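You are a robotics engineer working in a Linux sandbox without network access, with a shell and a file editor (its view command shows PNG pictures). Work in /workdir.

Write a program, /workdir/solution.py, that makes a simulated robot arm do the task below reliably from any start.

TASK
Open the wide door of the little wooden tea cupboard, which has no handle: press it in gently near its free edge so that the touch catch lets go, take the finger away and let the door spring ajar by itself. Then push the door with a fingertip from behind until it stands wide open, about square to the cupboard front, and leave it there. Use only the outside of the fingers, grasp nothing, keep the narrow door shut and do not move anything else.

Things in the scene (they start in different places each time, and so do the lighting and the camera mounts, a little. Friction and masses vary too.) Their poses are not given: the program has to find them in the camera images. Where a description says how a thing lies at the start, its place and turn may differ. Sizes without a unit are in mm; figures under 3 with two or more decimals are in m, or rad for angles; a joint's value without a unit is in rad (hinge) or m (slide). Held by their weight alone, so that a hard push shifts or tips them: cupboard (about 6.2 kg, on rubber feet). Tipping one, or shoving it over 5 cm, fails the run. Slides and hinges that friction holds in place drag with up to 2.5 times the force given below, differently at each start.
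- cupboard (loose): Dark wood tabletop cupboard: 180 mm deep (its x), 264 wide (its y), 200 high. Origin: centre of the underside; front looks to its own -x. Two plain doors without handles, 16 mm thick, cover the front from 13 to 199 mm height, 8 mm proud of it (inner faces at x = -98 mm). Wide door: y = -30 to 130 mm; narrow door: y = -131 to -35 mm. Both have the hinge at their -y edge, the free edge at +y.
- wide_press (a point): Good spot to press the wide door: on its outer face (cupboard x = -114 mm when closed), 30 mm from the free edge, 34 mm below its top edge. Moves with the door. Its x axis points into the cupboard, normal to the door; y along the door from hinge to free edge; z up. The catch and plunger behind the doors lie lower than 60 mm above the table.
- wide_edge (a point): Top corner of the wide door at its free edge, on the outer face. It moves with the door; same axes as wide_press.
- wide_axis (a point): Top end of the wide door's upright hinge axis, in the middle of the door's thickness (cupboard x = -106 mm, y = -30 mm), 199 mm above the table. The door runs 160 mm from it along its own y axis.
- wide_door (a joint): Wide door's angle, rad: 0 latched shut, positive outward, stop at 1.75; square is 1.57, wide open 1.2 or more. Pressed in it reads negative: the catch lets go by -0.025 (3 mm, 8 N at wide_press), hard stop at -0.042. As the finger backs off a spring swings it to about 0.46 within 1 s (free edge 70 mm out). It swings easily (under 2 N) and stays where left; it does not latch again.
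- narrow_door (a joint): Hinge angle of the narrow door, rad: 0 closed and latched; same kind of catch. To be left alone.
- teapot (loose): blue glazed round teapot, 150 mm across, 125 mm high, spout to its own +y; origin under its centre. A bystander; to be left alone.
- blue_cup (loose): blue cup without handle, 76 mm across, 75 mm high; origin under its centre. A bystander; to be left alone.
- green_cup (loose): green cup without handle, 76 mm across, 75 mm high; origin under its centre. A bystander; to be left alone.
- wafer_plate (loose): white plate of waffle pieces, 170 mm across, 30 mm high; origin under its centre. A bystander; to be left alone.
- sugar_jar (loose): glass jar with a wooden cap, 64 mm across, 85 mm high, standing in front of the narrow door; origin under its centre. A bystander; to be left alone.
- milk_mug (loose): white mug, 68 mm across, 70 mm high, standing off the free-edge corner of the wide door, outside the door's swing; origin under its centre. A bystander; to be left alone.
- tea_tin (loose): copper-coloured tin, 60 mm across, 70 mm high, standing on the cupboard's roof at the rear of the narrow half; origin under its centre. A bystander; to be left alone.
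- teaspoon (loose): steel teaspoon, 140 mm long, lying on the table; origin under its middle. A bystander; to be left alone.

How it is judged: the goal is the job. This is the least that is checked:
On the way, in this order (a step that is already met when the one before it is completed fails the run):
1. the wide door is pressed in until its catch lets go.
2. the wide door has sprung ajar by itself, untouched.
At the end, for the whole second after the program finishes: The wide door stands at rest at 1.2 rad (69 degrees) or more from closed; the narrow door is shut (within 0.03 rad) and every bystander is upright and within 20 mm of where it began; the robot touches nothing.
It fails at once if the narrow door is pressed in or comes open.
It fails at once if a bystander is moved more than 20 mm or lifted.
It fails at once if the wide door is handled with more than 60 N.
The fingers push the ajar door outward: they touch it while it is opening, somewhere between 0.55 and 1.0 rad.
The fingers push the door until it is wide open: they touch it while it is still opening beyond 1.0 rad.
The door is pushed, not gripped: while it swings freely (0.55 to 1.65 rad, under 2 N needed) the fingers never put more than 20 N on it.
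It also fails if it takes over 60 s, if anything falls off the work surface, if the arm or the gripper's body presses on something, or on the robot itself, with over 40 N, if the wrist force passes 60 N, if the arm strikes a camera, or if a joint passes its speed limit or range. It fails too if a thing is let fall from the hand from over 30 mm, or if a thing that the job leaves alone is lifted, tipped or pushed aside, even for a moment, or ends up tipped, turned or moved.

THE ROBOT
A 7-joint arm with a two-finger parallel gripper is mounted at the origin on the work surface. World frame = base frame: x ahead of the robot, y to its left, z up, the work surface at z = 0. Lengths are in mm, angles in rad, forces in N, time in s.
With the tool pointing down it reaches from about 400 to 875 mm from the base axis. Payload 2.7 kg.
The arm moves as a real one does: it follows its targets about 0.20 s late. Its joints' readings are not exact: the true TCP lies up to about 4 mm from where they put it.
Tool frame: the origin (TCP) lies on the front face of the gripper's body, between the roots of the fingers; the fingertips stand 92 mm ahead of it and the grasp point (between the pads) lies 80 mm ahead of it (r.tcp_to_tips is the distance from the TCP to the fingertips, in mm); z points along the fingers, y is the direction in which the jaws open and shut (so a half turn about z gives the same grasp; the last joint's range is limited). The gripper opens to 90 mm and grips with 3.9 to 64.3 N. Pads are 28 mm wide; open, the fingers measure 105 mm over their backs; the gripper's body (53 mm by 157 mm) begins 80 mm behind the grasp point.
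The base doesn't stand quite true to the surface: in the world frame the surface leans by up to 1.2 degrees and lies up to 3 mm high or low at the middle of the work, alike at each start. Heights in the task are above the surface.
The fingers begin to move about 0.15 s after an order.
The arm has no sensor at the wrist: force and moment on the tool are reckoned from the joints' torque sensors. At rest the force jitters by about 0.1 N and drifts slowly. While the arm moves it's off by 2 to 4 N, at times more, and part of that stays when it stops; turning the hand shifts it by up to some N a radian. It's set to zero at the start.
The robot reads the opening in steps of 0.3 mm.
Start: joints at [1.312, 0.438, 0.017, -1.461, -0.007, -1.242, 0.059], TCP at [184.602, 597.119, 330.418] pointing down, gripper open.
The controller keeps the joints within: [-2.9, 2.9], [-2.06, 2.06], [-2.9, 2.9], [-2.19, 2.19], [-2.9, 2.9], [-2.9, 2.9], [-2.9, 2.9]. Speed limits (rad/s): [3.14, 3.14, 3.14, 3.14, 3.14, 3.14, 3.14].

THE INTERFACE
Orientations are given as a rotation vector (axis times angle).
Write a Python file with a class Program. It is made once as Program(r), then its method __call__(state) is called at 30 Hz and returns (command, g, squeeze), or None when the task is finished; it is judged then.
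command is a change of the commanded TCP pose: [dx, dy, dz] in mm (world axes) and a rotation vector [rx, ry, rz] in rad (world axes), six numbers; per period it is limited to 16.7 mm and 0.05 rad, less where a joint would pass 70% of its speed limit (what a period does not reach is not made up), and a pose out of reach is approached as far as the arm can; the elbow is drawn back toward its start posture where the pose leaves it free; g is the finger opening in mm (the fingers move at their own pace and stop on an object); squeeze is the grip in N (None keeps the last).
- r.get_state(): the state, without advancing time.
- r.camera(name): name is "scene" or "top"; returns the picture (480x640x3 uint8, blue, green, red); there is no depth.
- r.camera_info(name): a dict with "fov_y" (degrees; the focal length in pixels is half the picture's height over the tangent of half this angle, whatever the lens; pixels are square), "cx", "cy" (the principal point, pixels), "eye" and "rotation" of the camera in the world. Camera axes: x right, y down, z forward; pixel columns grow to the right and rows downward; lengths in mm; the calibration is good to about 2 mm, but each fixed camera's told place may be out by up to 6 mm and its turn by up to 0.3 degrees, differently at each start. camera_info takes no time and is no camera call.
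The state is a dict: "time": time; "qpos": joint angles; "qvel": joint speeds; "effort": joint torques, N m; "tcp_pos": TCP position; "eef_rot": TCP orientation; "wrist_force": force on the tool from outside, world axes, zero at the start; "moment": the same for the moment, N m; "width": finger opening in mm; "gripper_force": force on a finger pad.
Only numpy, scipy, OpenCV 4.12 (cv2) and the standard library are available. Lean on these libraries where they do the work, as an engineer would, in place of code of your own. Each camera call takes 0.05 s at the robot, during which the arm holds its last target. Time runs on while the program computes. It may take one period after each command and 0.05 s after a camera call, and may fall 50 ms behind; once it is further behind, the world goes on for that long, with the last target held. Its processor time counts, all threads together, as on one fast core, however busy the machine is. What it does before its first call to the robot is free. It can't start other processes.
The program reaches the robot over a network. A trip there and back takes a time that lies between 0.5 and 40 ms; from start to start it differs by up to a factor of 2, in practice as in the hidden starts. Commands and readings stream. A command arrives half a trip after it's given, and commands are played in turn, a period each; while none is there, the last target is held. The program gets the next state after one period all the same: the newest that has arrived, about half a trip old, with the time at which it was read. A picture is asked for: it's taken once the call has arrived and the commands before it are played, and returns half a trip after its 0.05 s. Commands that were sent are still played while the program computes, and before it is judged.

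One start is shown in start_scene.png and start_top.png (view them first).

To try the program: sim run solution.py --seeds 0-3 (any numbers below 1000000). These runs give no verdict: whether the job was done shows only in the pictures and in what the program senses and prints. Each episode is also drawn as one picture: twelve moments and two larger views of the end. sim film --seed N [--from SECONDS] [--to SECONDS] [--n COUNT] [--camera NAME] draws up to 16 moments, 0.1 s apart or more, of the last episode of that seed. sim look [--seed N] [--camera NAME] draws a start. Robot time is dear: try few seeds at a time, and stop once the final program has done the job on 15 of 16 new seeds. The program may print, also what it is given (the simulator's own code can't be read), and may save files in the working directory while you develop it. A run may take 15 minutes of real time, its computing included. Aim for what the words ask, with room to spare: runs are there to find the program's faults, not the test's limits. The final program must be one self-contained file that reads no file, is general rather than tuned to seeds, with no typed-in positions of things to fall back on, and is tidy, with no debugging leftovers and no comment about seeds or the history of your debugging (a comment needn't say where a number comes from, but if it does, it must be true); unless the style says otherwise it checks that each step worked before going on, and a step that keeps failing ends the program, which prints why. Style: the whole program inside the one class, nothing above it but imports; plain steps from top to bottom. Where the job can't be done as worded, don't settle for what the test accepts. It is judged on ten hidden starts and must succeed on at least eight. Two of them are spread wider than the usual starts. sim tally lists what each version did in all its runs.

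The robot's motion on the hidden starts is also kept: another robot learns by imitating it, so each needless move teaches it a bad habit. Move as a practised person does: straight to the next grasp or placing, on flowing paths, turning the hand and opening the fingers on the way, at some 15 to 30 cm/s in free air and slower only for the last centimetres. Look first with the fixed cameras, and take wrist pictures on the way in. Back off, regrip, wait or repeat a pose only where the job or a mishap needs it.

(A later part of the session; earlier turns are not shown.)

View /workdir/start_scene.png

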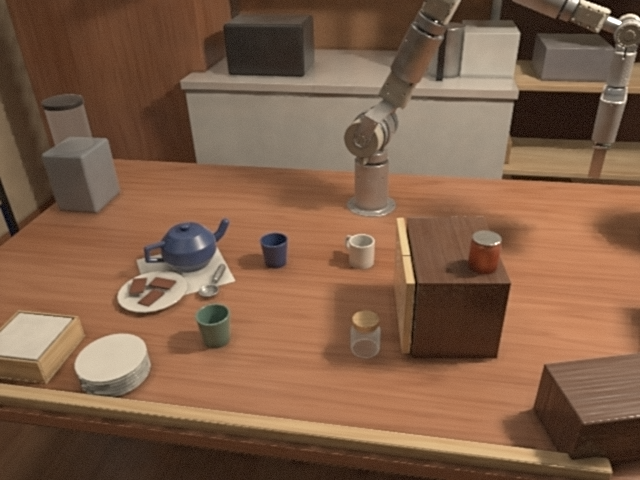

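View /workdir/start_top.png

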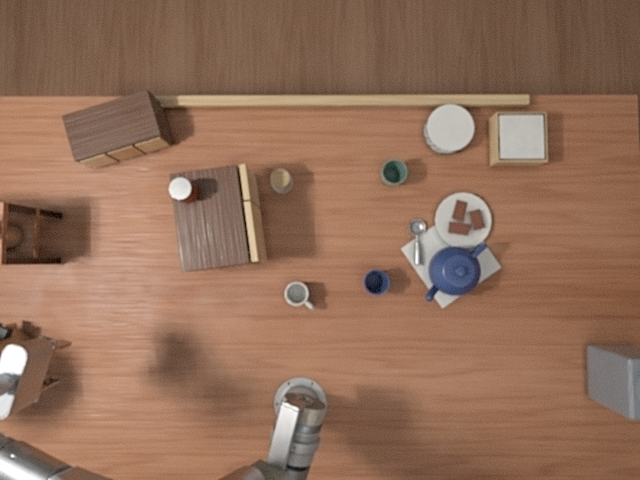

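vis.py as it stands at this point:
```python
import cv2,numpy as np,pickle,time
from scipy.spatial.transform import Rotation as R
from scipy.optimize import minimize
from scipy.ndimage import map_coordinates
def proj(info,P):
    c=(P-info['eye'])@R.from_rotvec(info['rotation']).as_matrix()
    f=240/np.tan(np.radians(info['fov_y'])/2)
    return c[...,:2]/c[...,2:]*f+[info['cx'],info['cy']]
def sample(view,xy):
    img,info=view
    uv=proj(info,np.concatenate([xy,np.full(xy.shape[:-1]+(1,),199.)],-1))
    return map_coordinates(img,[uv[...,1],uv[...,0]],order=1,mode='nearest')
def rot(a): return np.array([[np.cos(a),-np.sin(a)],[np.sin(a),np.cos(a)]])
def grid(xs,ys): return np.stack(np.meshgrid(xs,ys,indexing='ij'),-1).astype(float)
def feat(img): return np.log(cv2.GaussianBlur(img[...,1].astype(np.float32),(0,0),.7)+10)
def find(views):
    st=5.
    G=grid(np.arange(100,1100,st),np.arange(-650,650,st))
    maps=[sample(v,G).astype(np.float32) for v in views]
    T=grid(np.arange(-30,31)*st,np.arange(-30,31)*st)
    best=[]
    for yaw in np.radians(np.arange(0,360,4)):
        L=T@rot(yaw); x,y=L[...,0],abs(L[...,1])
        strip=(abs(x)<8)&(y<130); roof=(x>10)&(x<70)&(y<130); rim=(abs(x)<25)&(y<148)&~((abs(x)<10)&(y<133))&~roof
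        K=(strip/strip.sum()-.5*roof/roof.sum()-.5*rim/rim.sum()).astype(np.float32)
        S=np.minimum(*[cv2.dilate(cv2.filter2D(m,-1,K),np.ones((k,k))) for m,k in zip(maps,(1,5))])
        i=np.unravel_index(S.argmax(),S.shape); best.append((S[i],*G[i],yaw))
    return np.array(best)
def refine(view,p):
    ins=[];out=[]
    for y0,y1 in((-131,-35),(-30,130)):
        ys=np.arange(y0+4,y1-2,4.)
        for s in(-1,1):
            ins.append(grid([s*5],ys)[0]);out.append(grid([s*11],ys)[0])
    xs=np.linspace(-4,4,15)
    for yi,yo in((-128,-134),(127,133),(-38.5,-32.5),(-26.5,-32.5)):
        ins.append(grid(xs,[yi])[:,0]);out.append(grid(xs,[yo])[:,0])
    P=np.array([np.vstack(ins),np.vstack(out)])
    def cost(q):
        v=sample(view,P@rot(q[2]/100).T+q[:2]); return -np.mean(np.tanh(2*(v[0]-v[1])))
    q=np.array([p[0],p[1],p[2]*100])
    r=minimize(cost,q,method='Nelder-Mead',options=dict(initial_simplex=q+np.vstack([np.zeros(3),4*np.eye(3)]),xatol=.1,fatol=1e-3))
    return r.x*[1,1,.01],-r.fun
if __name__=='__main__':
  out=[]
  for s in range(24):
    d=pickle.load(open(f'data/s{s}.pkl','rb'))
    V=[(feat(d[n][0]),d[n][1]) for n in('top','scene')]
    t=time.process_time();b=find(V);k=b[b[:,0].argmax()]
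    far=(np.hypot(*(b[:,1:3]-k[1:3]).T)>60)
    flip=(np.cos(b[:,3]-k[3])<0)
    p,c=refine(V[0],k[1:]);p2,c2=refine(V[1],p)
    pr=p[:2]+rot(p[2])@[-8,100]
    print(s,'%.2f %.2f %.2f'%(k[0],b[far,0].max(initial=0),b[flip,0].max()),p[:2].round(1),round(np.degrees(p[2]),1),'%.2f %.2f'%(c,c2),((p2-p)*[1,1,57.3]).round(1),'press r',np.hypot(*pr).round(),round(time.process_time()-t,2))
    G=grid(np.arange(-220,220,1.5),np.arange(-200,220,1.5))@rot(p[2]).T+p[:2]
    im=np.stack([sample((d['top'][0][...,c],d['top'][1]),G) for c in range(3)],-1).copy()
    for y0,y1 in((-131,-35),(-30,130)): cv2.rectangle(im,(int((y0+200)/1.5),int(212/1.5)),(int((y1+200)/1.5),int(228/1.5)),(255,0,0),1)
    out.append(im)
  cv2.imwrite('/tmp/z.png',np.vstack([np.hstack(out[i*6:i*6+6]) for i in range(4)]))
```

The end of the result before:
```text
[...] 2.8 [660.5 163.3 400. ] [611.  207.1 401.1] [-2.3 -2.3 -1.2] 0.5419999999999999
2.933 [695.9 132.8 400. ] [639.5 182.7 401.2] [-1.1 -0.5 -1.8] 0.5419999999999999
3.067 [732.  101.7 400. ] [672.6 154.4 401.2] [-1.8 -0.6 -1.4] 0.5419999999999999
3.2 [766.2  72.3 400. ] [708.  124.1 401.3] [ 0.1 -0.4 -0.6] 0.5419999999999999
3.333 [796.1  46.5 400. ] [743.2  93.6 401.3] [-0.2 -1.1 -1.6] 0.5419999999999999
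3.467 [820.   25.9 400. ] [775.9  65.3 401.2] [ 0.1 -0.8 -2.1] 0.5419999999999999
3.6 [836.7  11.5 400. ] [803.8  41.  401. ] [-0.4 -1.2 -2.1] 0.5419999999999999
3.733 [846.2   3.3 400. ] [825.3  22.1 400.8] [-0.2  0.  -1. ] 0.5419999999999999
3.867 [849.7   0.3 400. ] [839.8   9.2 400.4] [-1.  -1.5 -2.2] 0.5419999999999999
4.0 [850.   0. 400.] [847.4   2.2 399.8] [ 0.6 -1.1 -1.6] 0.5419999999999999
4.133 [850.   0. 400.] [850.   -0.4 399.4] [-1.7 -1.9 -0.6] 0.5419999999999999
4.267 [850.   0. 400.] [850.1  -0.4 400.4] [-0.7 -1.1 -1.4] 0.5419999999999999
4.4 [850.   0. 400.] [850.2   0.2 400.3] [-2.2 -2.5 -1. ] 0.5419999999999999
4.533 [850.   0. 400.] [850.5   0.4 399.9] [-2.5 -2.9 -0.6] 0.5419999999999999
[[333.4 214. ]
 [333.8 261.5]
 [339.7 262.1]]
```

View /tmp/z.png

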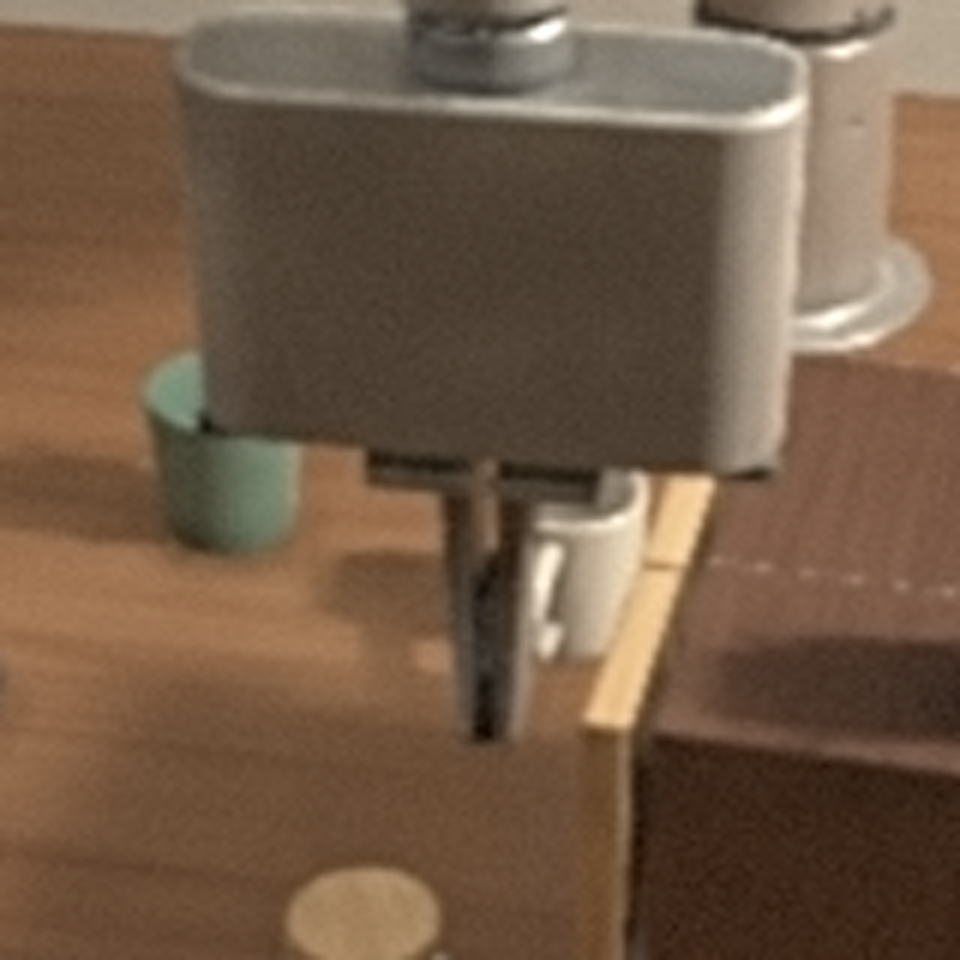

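```bash
cd /workdir; cat > solution.py <<'E'
import cv2
import numpy as np
from scipy.interpolate import BSpline
from scipy.ndimage import gaussian_filter1d, map_coordinates
from scipy.optimize import minimize
from scipy.spatial.transform import Rotation


class Program:
    """Opens the push-to-open door of the tea cupboard with the shut fingers.

    A hand pose is (x, y, z, heading, lean): the place of the fingertips, the
    direction that the back of one finger faces, and how far the tips lean
    that way. The cupboard's pose is (x, y, yaw) of the wide door's hinge.
    """

    DT = 1 / 30
    LAG = 0.27             # from a command to the reading that shows it, s
    DOOR_TOP = 199.0
    FACE = 15.5            # door's mid-plane to the touching tips' centre
    PRESS_RADIUS = 130.0   # from the hinge
    PRESS_HEIGHT = 166.0
    PRESS_LEAN = 0.35
    PRESS_FORCE = 10.0
    PUSH_RADIUS = 125.0
    PUSH_HEIGHT = 172.0
    PUSH_LEAN = -0.2
    CLEAR_HEIGHT = 230.0   # fingertips pass over the door and the roof
    SQUARE = np.pi / 2

    def __init__(self, r):
        self.r = r
        self.steps = self.job()

    def __call__(self, state):
        self.state = state
        try:
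            return next(self.steps, None)
        except RuntimeError as why:
            print("Stopped:", why)
            return None

    # ------------------------------------------------------------ the job

    def job(self):
        self.start_from_state()
        self.find_cupboard()
        yield from self.approach()
        yield from self.press(self.PRESS_FORCE)
        yield from self.let_spring()
        angle = self.door_angle()
        angle = 0.46
        yield from self.push_open(angle)
        yield from self.hold(self.LAG)
        angle = self.door_angle()

    def approach(self):
        over = self.at_door(0, self.PRESS_RADIUS, 30, self.CLEAR_HEIGHT + 10, self.PRESS_LEAN)
        midway = (self.pose + over) / 2
        midway[:2] *= max(1, 500 / np.linalg.norm(midway[:2]))
        yield from self.move([midway, over, self.at_press(50, 55), self.at_press(45),
                              self.at_press(18)], speed=300, end_speed=20)

    def press(self, force):
        inward = self.at_press(0)[:3] - self.at_press(1)[:3]
        felt = []
        for gap in np.arange(18, -25, -12 * self.DT):
            yield self.command(self.at_press(gap))
            felt.append(-self.state["wrist_force"] @ inward)
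            if len(felt) > 14 and felt[-1] - np.median(felt[6:14]) > force:
                self.gap = gap
                return
        raise RuntimeError("no door")

    def let_spring(self):
        yield from self.move([self.at_press(45, 5), self.at_press(65, 50),
                              self.at_press(45, 70), self.behind_door(0.3, self.CLEAR_HEIGHT)], speed=250)

    def push_open(self, angle):
        entry = angle - 0.17
        path = [self.behind_door(entry, self.PUSH_HEIGHT + 15)]
        path += [self.behind_door(a, self.PUSH_HEIGHT) for a in np.linspace(entry, self.SQUARE, 10)]
        yield from self.move(path, speed=150, accel=400)
        yield from self.move([self.behind_door(self.SQUARE - 0.15, self.PUSH_HEIGHT + 10),
                              self.behind_door(self.SQUARE - 0.15, self.CLEAR_HEIGHT + 10)], speed=200)

    # -------------------------------------------------------- hand poses

    def at_door(self, angle, radius, out, height, lean):
        """Hand pose beside the door at that angle, `out` from its mid-plane."""
        heading = self.cupboard[2] + angle
        x, y = self.place([-out, radius], [*self.cupboard[:2], heading])
        return np.array([x, y, height, heading, lean])

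    def at_press(self, gap, rise=0):
        return self.at_door(0, self.PRESS_RADIUS, self.FACE + gap,
                            self.PRESS_HEIGHT + rise, self.PRESS_LEAN)

    def behind_door(self, angle, height):
        return self.at_door(angle, self.PUSH_RADIUS, -self.FACE, height, self.PUSH_LEAN)

    # ------------------------------------------------------------ motion

    def start_from_state(self):
        self.tcp = np.array(self.state["tcp_pos"])
        self.turn = Rotation.from_rotvec(self.state["eef_rot"])
        _, jaw, fingers = self.turn.as_matrix().T
        self.pose = np.r_[self.tcp + self.r.tcp_to_tips * fingers,
                          np.arctan2(jaw[1], jaw[0]) + np.pi, 0]

    def command(self, pose):
        """The command that takes the target to this pose, fingers shut."""
        turn = Rotation.from_euler("ZYZ", [pose[3], np.pi - pose[4], -np.pi / 2])
        tcp = pose[:3] - turn.apply([0, 0, self.r.tcp_to_tips])
        step = np.r_[tcp - self.tcp, (turn * self.turn.inv()).as_rotvec()]
        self.pose, self.tcp, self.turn = pose, tcp, turn
        return step, 0.0, 10.0

    def hold(self, seconds):
        for _ in range(round(seconds / self.DT)):
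            yield self.command(self.pose)

    def move(self, controls, speed, accel=900, end_speed=0):
        """Flow along a spline that rounds the given poses and ends at the last."""
        controls = np.array([self.pose, *controls])
        degree = min(3, len(controls) - 1)
        knots = np.pad(np.linspace(0, 1, len(controls) - degree + 1), degree, mode="edge")
        path = BSpline(knots, controls, degree)(np.linspace(0, 1, 300))
        weighted = path * [1, 1, 1, 100, 100]
        s = np.r_[0, np.cumsum(np.linalg.norm(np.diff(weighted, axis=0), axis=1))]
        bend = np.linalg.norm(np.gradient(np.gradient(weighted, s, axis=0), s, axis=0), axis=1)
        limit = np.minimum(speed ** 2, accel / (bend + 1e-9))
        limit[[0, -1]] = 0, end_speed ** 2
        v = np.sqrt(np.min(limit + 2 * accel * abs(s[:, None] - s), axis=1))
        t = np.r_[0, np.cumsum(2 * np.diff(s) / (v[1:] + v[:-1]))]
        ticks = np.linspace(0, t[-1], int(t[-1] / self.DT) + 2)[1:]
        for pose in np.transpose([np.interp(ticks, t, column) for column in path.T]):
            yield self.command(pose)

    # ------------------------------------------------------------ vision

    @staticmethod
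    def grid(xs, ys):
        return np.stack(np.meshgrid(xs, ys, indexing="ij"), axis=-1).astype(float)

    @staticmethod
    def place(points, frame):
        """World xy of points given in the frame (x, y, yaw)."""
        c, s = np.cos(frame[2]), np.sin(frame[2])
        return np.asarray(points) @ [[c, s], [-s, c]] + frame[:2]

    def look(self, name):
        """A function that gives the picture's log colour at world xy, door-top high."""
        picture = np.log(cv2.GaussianBlur(self.r.camera(name).astype(np.float32), (0, 0), 0.7) + 10)
        info = self.r.camera_info(name)
        axes = Rotation.from_rotvec(info["rotation"]).as_matrix()
        focal = len(picture) / 2 / np.tan(np.radians(info["fov_y"]) / 2)

        def view(xy, channel=1):
            ray = (np.insert(xy, 2, self.DOOR_TOP, axis=-1) - info["eye"]) @ axes
            u = info["cx"] + focal * ray[..., 0] / ray[..., 2]
            v = info["cy"] + focal * ray[..., 1] / ray[..., 2]
            return map_coordinates(picture[..., channel], [v, u], order=1, mode="nearest")
        return view

    def find_cupboard(self):
        """Find the light strip that the tops of the two doors make."""
        top, scene = self.look("top"), self.look("scene")

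        # Only a strip at door-top height falls in the same place in both views.
        table = self.grid(np.arange(150, 950, 5), np.arange(-500, 500, 5))
        top_map, scene_map = top(table), scene(table)
        patch = self.grid(np.arange(-150, 151, 5), np.arange(-150, 151, 5))
        found = []
        for yaw in np.radians(np.arange(0, 180, 4)):
            across, along = abs(self.place(patch, [0, 0, -yaw])).transpose(2, 0, 1)
            strip = (across < 8) & (along < 130)
            around = (across < 25) & (along < 148) & ~strip
            kernel = strip / strip.sum() - around / around.sum()
            score = np.minimum(cv2.filter2D(top_map, -1, kernel),
                               cv2.dilate(cv2.filter2D(scene_map, -1, kernel), np.ones((7, 7))))
            found.append((score.max(), *table.reshape(-1, 2)[score.argmax()], yaw))
        contrast, *middle = max(found)

        # The roof, behind the doors, is greyer than the table in front of them.
        side = self.grid(np.arange(30, 170, 5), np.arange(-120, 121, 5))
        behind, ahead = (np.median(top(xy, 0) - top(xy, 2))
                         for xy in (self.place(side, middle), self.place(-side, middle)))
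        if behind < ahead:
            middle[2] += np.pi
        rough = np.r_[self.place([0, -30], middle), middle[2]]

        top_fit, top_score = self.fit_doors(top, rough)
        scene_fit, scene_score = self.fit_doors(scene, top_fit)
        self.diag = contrast, behind - ahead, top_score, scene_score, scene_fit - top_fit
        self.cupboard = 0.65 * top_fit + 0.35 * scene_fit
        self.cupboard[2] = self.pose[3] + (self.cupboard[2] - self.pose[3] + np.pi) % (2 * np.pi) - np.pi
        self.fits = {"top": top_fit, "scene": scene_fit}

    def fit_doors(self, view, guess):
        """Fit the outlines of both door tops; gives the pose and a score up to 1."""
        pairs = []
        for start, end in ((-101, -5), (0, 160)):
            for y in np.arange(start + 4, end - 2, 4):
                pairs += [((5, y), (11, y)), ((-5, y), (-11, y))]
            for x in np.linspace(-4, 4, 15):
                pairs += [((x, start + 3), (x, start - 3)), ((x, end - 3), (x, end + 3))]
        pairs = np.array(pairs)
        unit = np.array([1, 1, 0.01])

        def cost(q):
            inside, outside = view(self.place(pairs, q * unit)).T
            return -np.mean(np.tanh(2 * (inside - outside)))

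        shifts = self.grid(np.arange(-16, 17, 4), np.arange(-24, 25, 3)).reshape(-1, 2)
        q = min((np.r_[xy, guess[2]] / unit for xy in self.place(shifts, guess)), key=cost)
        fit = minimize(cost, q, method="Nelder-Mead", options={
            "initial_simplex": q + 2 * np.eye(4, 3), "xatol": 0.1, "fatol": 1e-3})
        return fit.x * unit, -fit.fun

    def door_angle(self):
        self.look("scene"); self.look("top")
E
cat > tv.py <<'E'
import pickle,sys,time,glob,numpy as np
from solution import Program
np.set_printoptions(precision=2,suppress=True,linewidth=200)
class Rb:
    tcp_to_tips=91.9
    def __init__(s,d): s.d=d
    def camera(s,n): return s.d[n][0]
    def camera_info(s,n): return s.d[n][1]
if __name__=='__main__':
  for i in range(24):
    d=pickle.load(open(f'data/s{i}.pkl','rb'));p=Program(Rb(d));p.state=d['st'];p.start_from_state()
    t=time.process_time();p.find_cupboard();print(i,p.cupboard,np.array(p.diag[:4]),p.diag[4],round(time.process_time()-t,2))
  print(p.pose,p.command(p.pose))
E
python3 tv.py
cat > dev_tail.py <<'E'

import pickle as _pk, time as _tm
_P=Program
class _R:
    def __init__(s,r,o): s.r=r;s.o=o;s.tcp_to_tips=r.tcp_to_tips
    def camera(s,n):
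        im=s.r.camera(n); s.o.pics.append((s.o.state['time'],n,im,s.r.camera_info(n))); return im
    def camera_info(s,n): return s.r.camera_info(n)
    def get_state(s): return s.r.get_state()
class Program(_P):
    def __init__(s,r):
        s.pics=[];s.log=[];super().__init__(_R(r,s))
    def __call__(s,st):
        c=super().__call__(st)
        g=s.steps.gi_yieldfrom
        s.log.append((st,s.pose.copy(),s.tcp.copy(),g.__name__ if g else ''))
        if c is None:
            _pk.dump(dict(log=s.log,pics=s.pics,cup=getattr(s,'cupboard',None),fits=getattr(s,'fits',None)),open(f'data/r{_tm.time_ns()}.pkl','wb'))
        return c
E
cat > go.sh <<'E'
cat solution.py dev_tail.py > dev.py
for s in "$@"; do sim run dev.py --seeds $s; mv data/r1*.pkl data/run$s.pkl; done
E
```

```text
0 [575.28 100.53   1.34] [0.43 0.2  0.52 0.49] [-2.88 -4.07  0.01] 0.16
1 [639.49  49.92   1.4 ] [0.49 0.21 0.68 0.51] [16.66 -8.18  0.  ] 0.16
2 [616.64 -53.52   1.37] [0.5  0.28 0.73 0.56] [-1.31  5.72  0.01] 0.16
3 [593.29  13.04   1.53] [0.43 0.12 0.71 0.53] [4.44 4.38 0.01] 0.16
4 [598.55 -25.18   1.17] [0.35 0.16 0.7  0.42] [-3.66 -0.4   0.02] 0.16
5 [615.02 -46.33   1.28] [0.47 0.13 0.72 0.48] [-0.11 -3.57  0.01] 0.16
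6 [615.03  47.14   1.93] [0.52 0.23 0.68 0.66] [ 7.4   1.36 -0.01] 0.16
7 [613.41 112.3    1.45] [0.51 0.07 0.75 0.61] [-1.13  5.96  0.  ] 0.16
8 [633.66  60.34   1.67] [0.61 0.08 0.74 0.67] [12.54  3.88  0.  ] 0.16
9 [627.73 -15.07   1.75] [0.63 0.07 0.71 0.59] [-5.61  1.2  -0.  ] 0.16
10 [627.73 -22.29   1.55] [0.37 0.18 0.74 0.55] [5.29 7.08 0.01] 0.16
11 [580.45  22.93   1.62] [0.54 0.26 0.7  0.59] [ 5.24 -4.01  0.  ] 0.16
12 [608.37  12.14   1.05] [0.5  0.32 0.7  0.55] [11.64 -0.63  0.  ] 0.16
13 [590.22 119.77   1.73] [0.53 0.15 0.7  0.64] [-0.97 -1.54 -0.01] 0.16
14 [651.45  47.11   1.84] [0.58 0.19 0.73 0.66] [ 6.71 -2.36 -0.01] 0.16
15 [585.67 -25.93   1.48] [0.53 0.16 0.68 0.54] [ 5.73  0.22 -0.01] 0.16
16 [606.08  20.96   1.49] [0.51 0.21 0.75 0.57] [15.4  12.04  0.  ] 0.16
17 [ 582.74 -111.51    1.34] [0.48 0.05 0.72 0.54] [12.37 -6.07  0.01] 0.16
18 [607.7  130.64   1.61] [0.51 0.17 0.54 0.56] [-1.03  3.48 -0.01] 0.16
19 [601.47 -24.62   1.28] [0.41 0.18 0.72 0.5 ] [-9.1  -4.28  0.  ] 0.16
20 [593.56  15.17   1.34] [0.51 0.18 0.73 0.58] [3.9  3.68 0.  ] 0.16
21 [603.   127.78   1.45] [0.46 0.19 0.7  0.54] [-7.37 -6.08  0.  ] 0.16
22 [581.07  -4.19   1.71] [0.38 0.15 0.69 0.44] [-4.2   6.69 -0.  ] 0.16
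23 [584.65 -57.23   1.29] [0.41 0.14 0.73 0.46] [-1.99  9.52  0.01] 0.16
[184.41 596.74 237.61   2.84   0.  ] (array([-0.05, -0.15,  0.  ,  0.  , -0.  , -0.  ]), 0.0, 10.0)
```

```bash
cd /workdir; python3 - <<'E'
s=open('solution.py').read()
a=s.index("        # The roof, behind the doors");b=s.index("    def fit_doors")
s=s[:a]+'''        # Two things tell front from back: where the doors meet, and the greyer roof.
        roof = self.grid(np.arange(30, 170, 5), np.arange(-120, 121, 5))
        choices = []
        for frame in ([x, y, yaw], [x, y, yaw + np.pi]):
            fit, score = self.fit_doors(top, np.r_[self.place([0, -30], frame), frame[2]])
            xy = self.place(roof, frame)
            choices.append((score + np.median(top(xy, 0) - top(xy, 2)), score, fit))
        _, top_score, top_fit = max(choices, key=lambda choice: choice[0])
        scene_fit, scene_score = self.fit_doors(scene, top_fit)
        self.diag = contrast, abs(choices[0][0]-choices[1][0]), top_score, scene_score, scene_fit - top_fit

        # The slanting scene camera is trusted only across the doors.
        normal = self.place([1, 0], [0, 0, top_fit[2]])
        hinge = top_fit[:2] + normal * (normal @ (scene_fit - top_fit)[:2]) / 2
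        turn = (top_fit[2] - self.pose[3] + np.pi) % (2 * np.pi) - np.pi
        self.cupboard = np.r_[hinge, self.pose[3] + turn]
        self.fits = {"top": top_fit, "scene": scene_fit}

'''+s[b:]
s=s.replace("contrast, *middle = max(found)","contrast, x, y, yaw = max(found)")
s=s.replace('''        q = min((np.r_[xy, guess[2]] / unit for xy in self.place(shifts, guess)), key=cost)
''','''        q = min((np.r_[xy, guess[2] + turn] / unit
                 for xy in self.place(shifts, guess) for turn in (-0.03, 0, 0.03)), key=cost)
''').replace("np.arange(-16, 17, 4), np.arange(-24, 25, 3)","np.arange(-15, 16, 3), np.arange(-24, 25, 4)")
open('solution.py','w').write(s)
E
python3 tv.py; bash go.sh 0
cat > pl.py <<'E'
import pickle,sys,numpy as np
from scipy.spatial.transform import Rotation as R
np.set_printoptions(precision=1,suppress=True,linewidth=200)
d=pickle.load(open(f'data/run{sys.argv[1]}.pkl','rb'));c=d['cup'];M=R.from_euler('z',c[2]).as_matrix();o=np.r_[c[:2],0]
for i,(st,pose,tcp,n) in enumerate(d['log']):
    tip=st['tcp_pos']+R.from_rotvec(st['eef_rot']).apply([0,0,91.9])
    if i%(1 if n in sys.argv[2:] else 4)==0: print('%.2f'%st['time'],n,(pose[:3]-o)@M,(tip-o)@M,st['wrist_force']@M,'%.2f'%(pose[3]-c[2]))
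E
python3 pl.py 0 press let_spring
```

```text
0 [575.67  99.73   1.34] [0.43 0.07 0.52 0.49] [-2.77 -4.15  0.01] 0.22
1 [633.18  50.22   1.4 ] [0.49 0.27 0.68 0.51] [16.68 -8.18  0.  ] 0.22
2 [617.63 -52.93   1.36] [0.5  0.36 0.73 0.56] [-1.28  5.75  0.01] 0.21
3 [591.85  13.81   1.52] [0.43 0.2  0.71 0.53] [4.47 4.36 0.01] 0.22
4 [599.48 -25.93   1.16] [0.35 0.23 0.7  0.42] [-3.75 -0.4   0.02] 0.21
5 [614.51 -46.76   1.28] [0.47 0.2  0.72 0.48] [-0.05 -3.56  0.01] 0.22
6 [612.72  45.99   1.94] [0.52 0.29 0.68 0.66] [ 7.33  1.33 -0.01] 0.22
7 [614.12 113.06   1.45] [0.51 0.13 0.75 0.61] [-1.12  5.97  0.  ] 0.22
8 [629.15  60.27   1.67] [0.61 0.15 0.74 0.67] [12.53  3.86  0.  ] 0.22
9 [629.46 -14.42   1.76] [0.63 0.14 0.71 0.59] [-5.57  1.22 -0.  ] 0.22
10 [625.95 -21.18   1.55] [0.37 0.27 0.74 0.55] [5.37 7.04 0.01] 0.22
11 [578.72  22.19   1.62] [0.54 0.33 0.7  0.59] [ 5.29 -3.94  0.  ] 0.22
12 [605.69  14.67   1.05] [0.5  0.4  0.7  0.55] [11.6  -0.61  0.  ] 0.22
13 [590.67 119.64   1.73] [0.53 0.22 0.7  0.64] [-0.97 -1.54 -0.01] 0.22
14 [649.53  46.     1.85] [0.58 0.26 0.73 0.66] [ 6.86 -2.35 -0.01] 0.22
15 [583.64 -25.65   1.48] [0.53 0.23 0.68 0.54] [ 5.74  0.17 -0.01] 0.22
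16 [601.29  23.38   1.49] [0.51 0.3  0.75 0.57] [15.38 12.05  0.  ] 0.22
17 [ 578.07 -110.88    1.34] [0.48 0.12 0.72 0.54] [12.36 -6.11  0.01] 0.22
18 [608.01 131.17   1.61] [0.51 0.17 0.54 0.56] [-1.05  3.46 -0.01] 0.22
19 [603.71 -26.35   1.28] [0.41 0.26 0.72 0.5 ] [-9.1  -4.14  0.  ] 0.22
20 [592.7   16.08   1.34] [0.51 0.26 0.73 0.58] [3.93 3.68 0.  ] 0.22
21 [605.09 126.49   1.45] [0.46 0.26 0.7  0.54] [-7.27 -6.06  0.  ] 0.22
22 [582.08  -2.92   1.71] [0.38 0.22 0.69 0.44] [-4.2   6.69 -0.  ] 0.22
23 [586.58 -56.49   1.28] [0.41 0.21 0.73 0.46] [-2.01  9.57  0.01] 0.22
[184.41 596.74 237.61   2.84   0.  ] (array([-0.05, -0.15,  0.  ,  0.  , -0.  , -0.  ]), 0.0, 10.0)
seed 0: ran (11.33 s, 0.26 s of it while the program computed)
  peaks (forces smoothed over 0.04 s; joint_speed as a share of its limit): {'wrist_N': 11.89, 'joint_speed': 0.42}
seed 0 drawn, picture: /workdir/pics/film_28_0.png
1 run
0.00 approach [392.7 493.4 237.6] [394.  494.8 237.6] [0. 0. 0.] 1.50
0.50 approach [385.7 486.  237.7] [394.  494.9 237.6] [-0.3  0.  -0. ] 1.47
0.63 approach [367.7 467.  237.8] [391.9 494.3 236.8] [ 1.4  0.9 -0.3] 1.40
0.77 approach [341.6 440.  237.9] [380.7 482.7 236.9] [2.6 3.2 0.7] 1.29
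0.90 approach [314.8 412.9 238.1] [360.1 459.2 238. ] [ 2.2  0.6 -0.7] 1.19
1.03 approach [287.6 386.1 238.2] [335.1 432.6 238.7] [1.5 1.  0. ] 1.08
1.17 approach [260.  359.8 238.4] [308.5 405.7 239.1] [ 1.6  0.5 -0.3] 0.98
1.30 approach [232.  333.8 238.5] [281.3 379.  239.4] [ 1.2 -0.2 -0.2] 0.87
1.43 approach [203.5 308.3 238.6] [253.5 352.7 239.5] [ 0.5 -1.   0. ] 0.77
1.57 approach [174.5 283.4 238.6] [225.4 326.9 239.6] [ 0.6 -0.7 -1. ] 0.67
1.70 approach [145.  259.1 238.6] [196.7 301.6 239.7] [-0.7 -1.7 -0.4] 0.57
1.83 approach [114.9 235.4 238.4] [167.6 276.9 239.7] [ 0.2 -1.9 -0.8] 0.47
1.97 approach [ 84.1 212.6 238.1] [138.  252.8 239.6] [ 0.2 -3.4 -0.6] 0.37
2.10 approach [ 52.6 190.6 237.5] [107.7 229.5 239.4] [-1.7 -3.  -1.1] 0.27
2.23 approach [ 20.4 169.6 236.4] [ 76.8 207.  239. ] [-1.1 -2.9 -0.5] 0.18
2.37 approach [-12.5 149.6 234. ] [ 45.2 185.3 238.2] [-3.  -3.9 -1.3] 0.09
2.50 approach [-41.3 134.7 228.3] [ 13.  164.6 237.6] [-2.3 -4.7 -1.1] 0.02
2.63 approach [-55.9 130.1 216.8] [-18.7 146.  236.6] [-3.7 -6.2  0. ] 0.00
2.77 approach [-60.1 130.  192.3] [-42.8 134.6 229.6] [-3.1 -4.7  0.1] -0.00
2.90 approach [-51.7 130.  172.5] [-56.9 129.5 214.3] [-4.1 -5.9  1.3] -0.00
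3.03 approach [-36.8 130.  166.1] [-60.5 128.3 192.9] [-4.7 -6.6  0.3] 0.00
3.13 press [-33.5 130.  166. ] [-53.8 128.4 180.5] [-7.3 -5.5  0. ] 0.00
3.17 press [-33.1 130.  166. ] [-50.8 128.3 177.5] [-5.  -6.1 -0.4] 0.00
3.20 press [-32.7 130.  166. ] [-47.9 128.2 175.1] [-5.9 -4.6 -0. ] 0.00
3.23 press [-32.3 130.  166. ] [-45.  128.1 173.2] [-5.8 -5.8  0.2] 0.00
3.27 press [-31.9 130.  166. ] [-42.5 128.2 171.7] [-5.5 -5.   1.1] 0.00
3.30 press [-31.5 130.  166. ] [-40.3 128.3 170.7] [-5.5 -4.4 -1.1] 0.00
3.33 press [-31.1 130.  166. ] [-38.6 128.4 169.9] [-5.3 -4.9  0.1] 0.00
3.37 press [-30.7 130.  166. ] [-37.2 128.5 169.3] [-7.6 -4.8  0.1] 0.00
3.40 press [-30.3 130.  166. ] [-36.  128.6 168.8] [-6.  -4.1  0.4] 0.00
3.43 press [-29.9 130.  166. ] [-35.  128.7 168.5] [-6.4 -4.2 -0.8] 0.00
3.47 press [-29.5 130.  166. ] [-34.  128.8 168.2] [-5.  -3.2  1. ] 0.00
3.50 press [-29.1 130.  166. ] [-33.2 128.9 168. ] [-4.9 -3.8  0.7] 0.00
3.53 press [-28.7 130.  166. ] [-32.3 129.1 167.8] [-4.6 -4.1 -0.1] 0.00
3.57 press [-28.3 130.  166. ] [-31.6 129.2 167.7] [-5.9 -4.2  0. ] 0.00
3.60 press [-27.9 130.  166. ] [-30.8 129.3 167.6] [-6.3 -4.6 -1. ] 0.00
3.63 press [-27.5 130.  166. ] [-30.  129.4 167.5] [-7.1 -5.6 -1.4] 0.00
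3.67 press [-27.1 130.  166. ] [-29.3 129.5 167.4] [-6.2 -5.1 -0.6] 0.00
3.70 press [-26.7 130.  166. ] [-28.5 129.7 167.3] [-5.8 -5.1 -0.9] 0.00
3.73 press [-26.3 130.  166. ] [-27.8 129.8 167.2] [-5.6 -5.5 -1.7] 0.00
3.77 press [-25.9 130.  166. ] [-27.1 129.9 167.2] [-6.4 -5.3 -0.7] 0.00
3.80 press [-25.5 130.  166. ] [-26.4 130.  167.1] [-6.8 -5.3 -0.3] 0.00
3.83 press [-25.1 130.  166. ] [-25.8 130.2 167. ] [-6.7 -5.6  0. ] 0.00
3.87 press [-24.7 130.  166. ] [-25.4 130.3 166.8] [-6.9 -5.  -0.3] 0.00
3.90 press [-24.3 130.  166. ] [-25.  130.4 166.7] [-6.7 -5.5 -0.1] 0.00
3.93 press [-23.9 130.  166. ] [-24.6 130.5 166.6] [-5.9 -4.3 -0.2] 0.00
3.97 press [-23.5 130.  166. ] [-24.1 130.6 166.5] [-6.1 -4.5 -0.3] 0.00
4.00 press [-23.1 130.  166. ] [-23.6 130.7 166.4] [-5.4 -4.1  0.4] 0.00
4.03 press [-22.7 130.  166. ] [-23.2 130.8 166.3] [-4.8 -4.4  0.3] 0.00
4.07 press [-22.3 130.  166. ] [-22.9 130.8 166.2] [-4.6 -4.3  0.4] 0.00
4.10 press [-21.9 130.  166. ] [-22.6 130.7 166.1] [-5.1 -4.6 -0.1] 0.00
4.13 press [-21.5 130.  166. ] [-22.4 130.7 166. ] [-5.7 -5.5  0.3] 0.00
4.17 press [-21.1 130.  166. ] [-22.3 130.6 165.9] [-4.8 -4.7  0. ] 0.00
4.20 press [-20.7 130.  166. ] [-22.1 130.5 165.8] [-4.7 -4.8  0.2] 0.00
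4.23 press [-20.3 130.  166. ] [-21.9 130.4 165.7] [-5.3 -5.8  0. ] 0.00
4.27 press [-19.9 130.  166. ] [-21.7 130.4 165.6] [-5.5 -6.  -0.2] 0.00
4.30 press [-19.5 130.  166. ] [-21.4 130.3 165.5] [-5.3 -6.  -0.8] 0.00
4.33 press [-19.1 130.  166. ] [-21.2 130.3 165.5] [-5.6 -5.  -1.1] 0.00
4.37 press [-18.7 130.  166. ] [-20.9 130.2 165.4] [-6.2 -4.7 -1.6] 0.00
4.40 press [-18.3 130.  166. ] [-20.6 130.2 165.3] [-6.3 -4.5 -1.5] 0.00
4.43 press [-17.9 130.  166. ] [-20.3 130.2 165.2] [-5.4 -4.8 -1.2] 0.00
4.47 press [-17.5 130.  166. ] [-20.  130.1 165.1] [-6.2 -5.5 -0.7] 0.00
4.50 press [-17.1 130.  166. ] [-19.7 130.1 165.2] [-6.4 -5.6 -0. ] 0.00
4.53 press [-16.7 130.  166. ] [-19.3 130.1 165.3] [-6.5 -5.2  0. ] 0.00
4.57 press [-16.3 130.  166. ] [-18.9 130.  165.5] [-6.3 -5.4 -0.3] 0.00
4.60 press [-15.9 130.  166. ] [-18.5 130.  165.8] [-6.2 -5.  -0.2] 0.00
4.63 press [-15.5 130.  166. ] [-18.1 129.9 166. ] [-6.1 -4.  -0.3] 0.00
4.67 press [-15.1 130.  166. ] [-17.8 129.9 166.1] [-7.8 -3.9 -2.3] 0.00
4.70 press [-14.7 130.  166. ] [-17.8 129.9 166.2] [-8.  -3.8 -2.3] 0.00
4.73 press [-14.3 130.  166. ] [-17.7 129.9 166.1] [-9.1 -4.3 -2.1] 0.00
4.77 press [-13.9 130.  166. ] [-17.6 129.9 166.1] [-9.9 -4.3 -1.9] 0.00
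4.80 press [-13.5 130.  166. ] [-17.4 129.9 166.1] [-9.7 -4.1 -2.5] 0.00
4.83 press [-13.1 130.  166. ] [-17.1 129.9 166.2] [-10.   -4.6  -2.8] 0.00
4.87 press [-12.7 130.  166. ] [-16.6 130.  166.2] [-10.7  -4.4  -3.3] 0.00
4.90 press [-12.3 130.  166. ] [-16.4 130.  166.2] [-11.8  -4.3  -3.1] 0.00
4.93 press [-11.9 130.  166. ] [-16.2 130.  166.2] [-11.5  -4.3  -3.3] 0.00
4.97 press [-11.5 130.  166. ] [-15.9 130.  166.2] [-12.2  -3.8  -3.5] 0.00
5.00 press [-11.1 130.  166. ] [-15.6 130.  166.2] [-12.6  -3.5  -3.5] 0.00
5.03 press [-10.7 130.  166. ] [-15.3 130.  166.2] [-12.7  -4.1  -2.6] 0.00
5.07 press [-10.3 130.  166. ] [-14.9 130.  166.2] [-13.   -4.5  -2.4] 0.00
5.10 press [ -9.9 130.  166. ] [-14.6 130.  166.2] [-13.3  -3.9  -2.2] 0.00
5.13 press [ -9.5 130.  166. ] [-14.3 130.1 166.2] [-13.7  -4.1  -2.1] 0.00
5.17 press [ -9.1 130.  166. ] [-13.9 130.1 166.2] [-14.7  -3.5  -1.3] 0.00
5.20 press [ -8.7 130.  166. ] [-13.6 130.1 166.2] [-14.5  -3.2  -1.4] 0.00
5.23 press [ -8.3 130.  166. ] [-13.3 130.1 166.2] [-14.4  -3.8  -0.7] 0.00
5.27 press [ -7.9 130.  166. ] [-13.  130.1 166.1] [-14.8  -4.   -0.7] 0.00
5.30 press [ -7.5 130.  166. ] [-12.6 130.1 166.1] [-14.   -4.2  -1.5] 0.00
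5.33 press [ -7.1 130.  166. ] [-12.3 130.1 166.1] [-14.2  -3.5  -2. ] 0.00
5.37 press [ -6.7 130.  166. ] [-12.  130.1 166.1] [-14.1  -3.7  -0.9] 0.00
5.40 press [ -6.3 130.  166. ] [-11.6 130.1 166.1] [-14.2  -3.9  -1.4] 0.00
5.43 let_spring [ -7.  130.  166.1] [-11.5 130.1 166.1] [-16.9  -3.7  -0. ] 0.00
5.47 let_spring [ -8.3 130.  166.2] [-11.4 130.1 166.1] [-17.3  -3.3   0.8] 0.00
5.50 let_spring [-10.7 130.  166.5] [-11.4 130.1 166.1] [-18.3  -3.1   0.5] 0.00
5.53 let_spring [-14.  130.  166.9] [-11.4 130.1 166.1] [-18.9  -3.2   0.4] 0.00
5.57 let_spring [-18.4 130.  167.5] [-11.4 130.1 166.1] [-18.6  -2.9  -0.2] 0.00
5.60 let_spring [-23.6 130.  168.4] [-11.4 130.1 166.1] [-16.4  -3.3  -0.8] 0.00
5.63 let_spring [-29.8 130.  169.8] [-11.6 130.1 166.2] [-11.8  -3.5  -2.7] 0.00
5.67 let_spring [-36.8 130.  171.8] [-12.  130.  166.3] [-7.8 -4.7 -2.3] 0.00
5.70 let_spring [-44.4 130.  174.7] [-12.9 129.6 166.6] [-6.6 -3.8 -3.2] 0.00
5.73 let_spring [-51.4 130.  178.3] [-14.7 128.8 167.2] [-5.7 -5.1 -0.3] 0.00
5.77 let_spring [-57.1 130.  182.3] [-17.  128.6 168.1] [-3.6 -4.1 -2.2] 0.00
5.80 let_spring [-61.6 130.  186.5] [-19.7 128.8 169.3] [-3.4 -4.6 -2.8] 0.00
5.83 let_spring [-65.2 130.  191.2] [-23.1 129.4 170.8] [-1.8 -5.8 -2.5] 0.00
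5.87 let_spring [-67.8 130.  196.2] [-27.8 129.9 172.8] [-1.9 -6.3 -0.3] 0.00
5.90 let_spring [-69.6 130.  201.6] [-33.8 130.4 174.9] [-4.7 -4.3 -0.6] 0.00
5.93 let_spring [-70.4 130.  207.4] [-40.4 131.1 177.3] [-3.1 -5.8 -1.6] 0.00
5.97 let_spring [-70.4 130.  212.9] [-46.8 132.  179.9] [-4.2 -5.1 -0.9] 0.00
6.00 let_spring [-69.6 130.  217.4] [-52.3 133.  182.9] [-3.4 -5.8 -3.4] 0.00
6.03 let_spring [-68.2 129.9 220.8] [-56.8 133.5 186.6] [-4.2 -5.7 -2.6] 0.01
6.07 let_spring [-66.4 129.8 223.7] [-60.3 133.6 190.9] [-4.1 -5.9 -2.8] 0.01
6.10 let_spring [-64.  129.6 226.1] [-62.9 133.6 195.7] [-4.2 -4.5 -2.7] 0.02
6.13 let_spring [-60.9 129.3 228.1] [-64.6 133.4 200.5] [-6.4 -4.8 -2.3] 0.04
6.17 let_spring [-57.1 128.9 229.7] [-65.7 133.1 205.3] [-3.  -5.7 -1.3] 0.06
6.20 let_spring [-52.9 128.4 230.8] [-67.4 132.4 209.8] [-4.8 -6.2 -1.7] 0.08
6.23 let_spring [-48.2 127.8 231.5] [-69.3 131.5 213.8] [-5.7 -4.6 -1.9] 0.11
6.27 let_spring [-43.4 127.1 231.7] [-70.5 130.8 217.2] [-5.8 -4.6 -2.5] 0.14
6.30 let_spring [-38.8 126.5 231.7] [-70.6 130.4 220.1] [-5.6 -4.1 -1.3] 0.18
6.33 let_spring [-34.8 125.9 231.5] [-69.4 130.2 222.5] [-6.3 -5.9 -2. ] 0.20
6.37 let_spring [-31.4 125.4 231.2] [-67.  130.  224.5] [-6.6 -6.  -2.3] 0.23
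6.40 let_spring [-28.5 125.  230.9] [-63.4 129.7 226.9] [-6.9 -4.8 -0.4] 0.25
6.43 let_spring [-26.2 124.6 230.6] [-59.1 129.4 229. ] [-6.1 -6.1 -0.9] 0.27
6.47 let_spring [-24.4 124.4 230.3] [-54.4 129.  230.5] [-6.1 -4.3 -0.2] 0.28
6.50 let_spring [-23.2 124.2 230.2] [-49.6 128.6 231.4] [-6.3 -4.5 -0.3] 0.29
6.53 let_spring [-22.6 124.1 230.1] [-45.1 128.2 231.8] [-5.5 -5.2 -0.5] 0.30
6.57 let_spring [-22.1 124.  230. ] [-40.8 128.  231.9] [-4.5 -4.9 -0.8] 0.30
6.75 push_open [-22.1 124.  228.2] [-25.6 126.7 231.3] [-3.8 -3.7 -0.3] 0.30
6.88 push_open [-21.9 124.  222.1] [-23.1 125.4 231.2] [-3.4 -4.6 -0.5] 0.30
7.02 push_open [-21.6 124.1 208.2] [-21.2 125.2 228.4] [-5.2 -3.8 -0.7] 0.30
7.15 push_open [-21.4 124.1 190.3] [-16.9 122.2 220.8] [-4.8 -4.6  2.2] 0.29
7.28 push_open [-22.4 123.8 178.6] [-16.3 123.7 203.9] [-3.8 -5.7  0.8] 0.30
7.42 push_open [-26.9 122.8 173.4] [-15.9 125.3 187.8] [-4.6 -4.4 -0.1] 0.34
7.55 push_open [-37.1 119.9 172. ] [-17.2 125.4 178.1] [-1.2 -4.4  0.4] 0.42
7.68 push_open [-51.2 114.6 172. ] [-24.  123.9 171.9] [-1.4 -4.3  0.2] 0.54
7.82 push_open [-65.  107.4 172. ] [-35.5 121.  168.4] [-2.9 -4.5 -0.2] 0.67
7.95 push_open [-77.7  98.6 172. ] [-48.9 115.9 168. ] [ 0.1 -1.   1.2] 0.79
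8.08 push_open [-89.2  88.3 172. ] [-62.2 109.6 167.8] [ 1.4 -0.8 -0.1] 0.91
8.22 push_open [-99.4  76.7 172. ] [-75.8 100.8 167.7] [ 1.   1.1 -0.9] 1.04
8.35 push_open [-108.1   63.9  172. ] [-88.4  90.2 167.7] [ 0.1  0.1 -0.7] 1.16
8.48 push_open [-115.    50.1  172. ] [-99.2  80.9 166.9] [ 2.  -1.   0.2] 1.28
8.62 push_open [-120.3   35.5  172. ] [-108.5   70.1  167.9] [-0.5  2.  -2. ] 1.41
8.75 push_open [-123.3   23.7  172. ] [-116.1   56.8  168.3] [ 0.9  2.5 -1.8] 1.50
8.88 push_open [-124.7   17.   172. ] [-121.3   43.3  168.4] [ 0.4  3.3 -1.5] 1.56
9.02 push_open [-124.9   15.8  172.2] [-124.5   33.   168.4] [-1.1  4.6 -1.8] 1.57
9.15 push_open [-123.6   22.5  178.4] [-125.8   27.6  168.5] [ 0.6  2.9 -1. ] 1.51
9.28 push_open [-122.    30.6  199.2] [-123.9   25.5  170. ] [-1.2  0.8 -0.7] 1.45
9.42 push_open [-121.4   33.6  223.7] [-118.2   31.8  179.1] [-1.4 -0.1 -3.3] 1.42
9.55 push_open [-121.3   34.   238.2] [-116.8   36.5  199.7] [ 0.4  1.5 -2. ] 1.42
9.68 hold [-121.3   34.   240. ] [-115.9   37.8  220.2] [-0.1 -0.5 -2.5] 1.42
9.82 hold [-121.3   34.   240. ] [-117.5   38.2  232.4] [ 1.1 -0.9 -0.5] 1.42
```

View /workdir/pics/film_28_0.png

```bash
cd /workdir; sim film --seed 0 --from 5.5 --to 7.0 --n 16 --camera scene
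```

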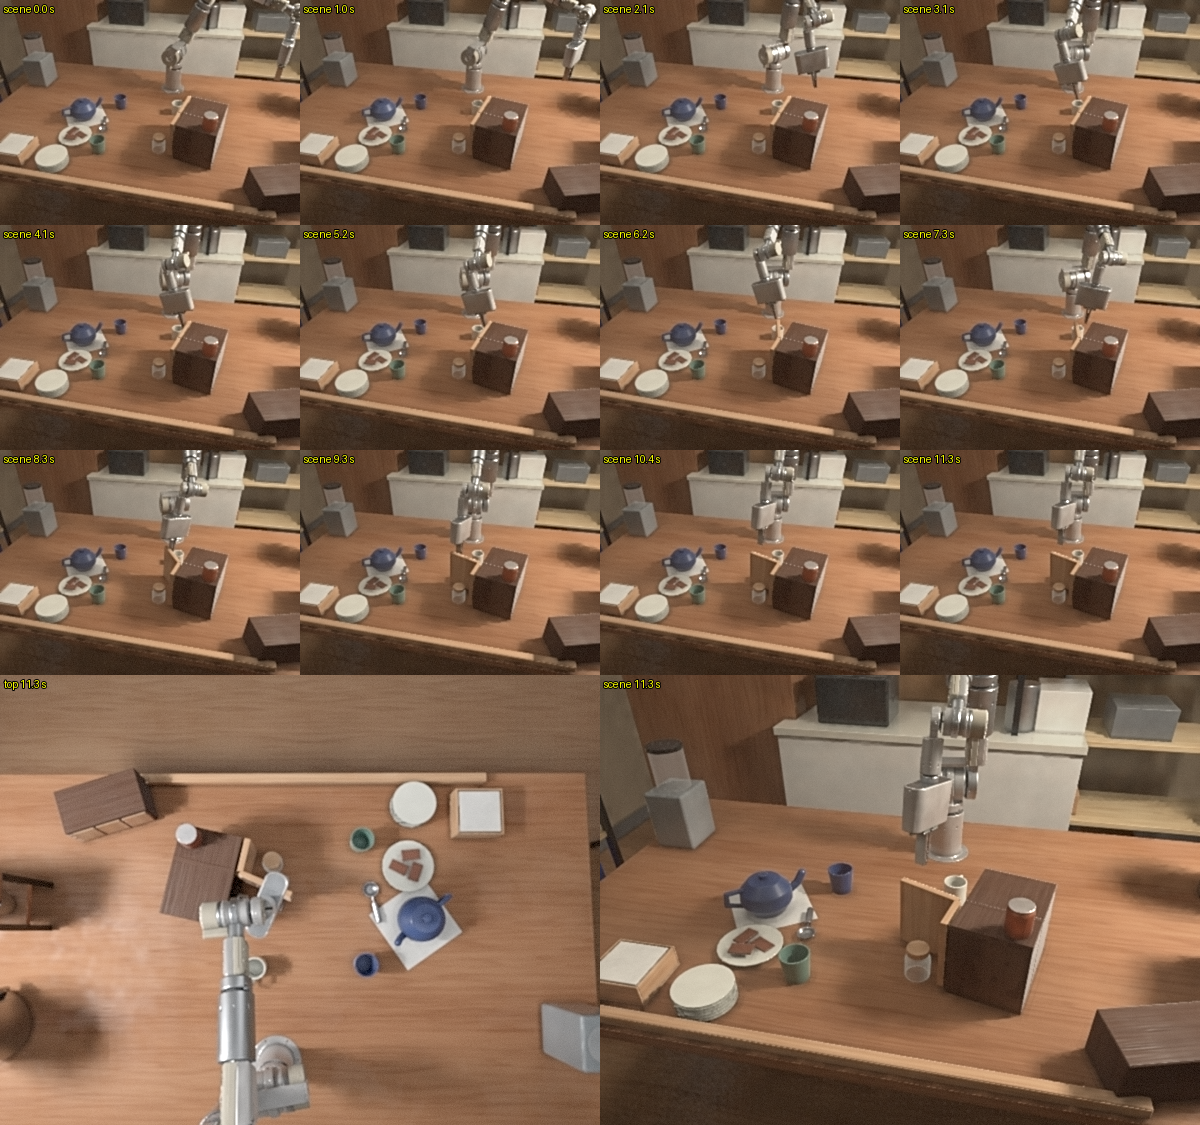

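```text
picture: /workdir/pics/part_0_0.png
```

View /workdir/pics/part_0_0.png

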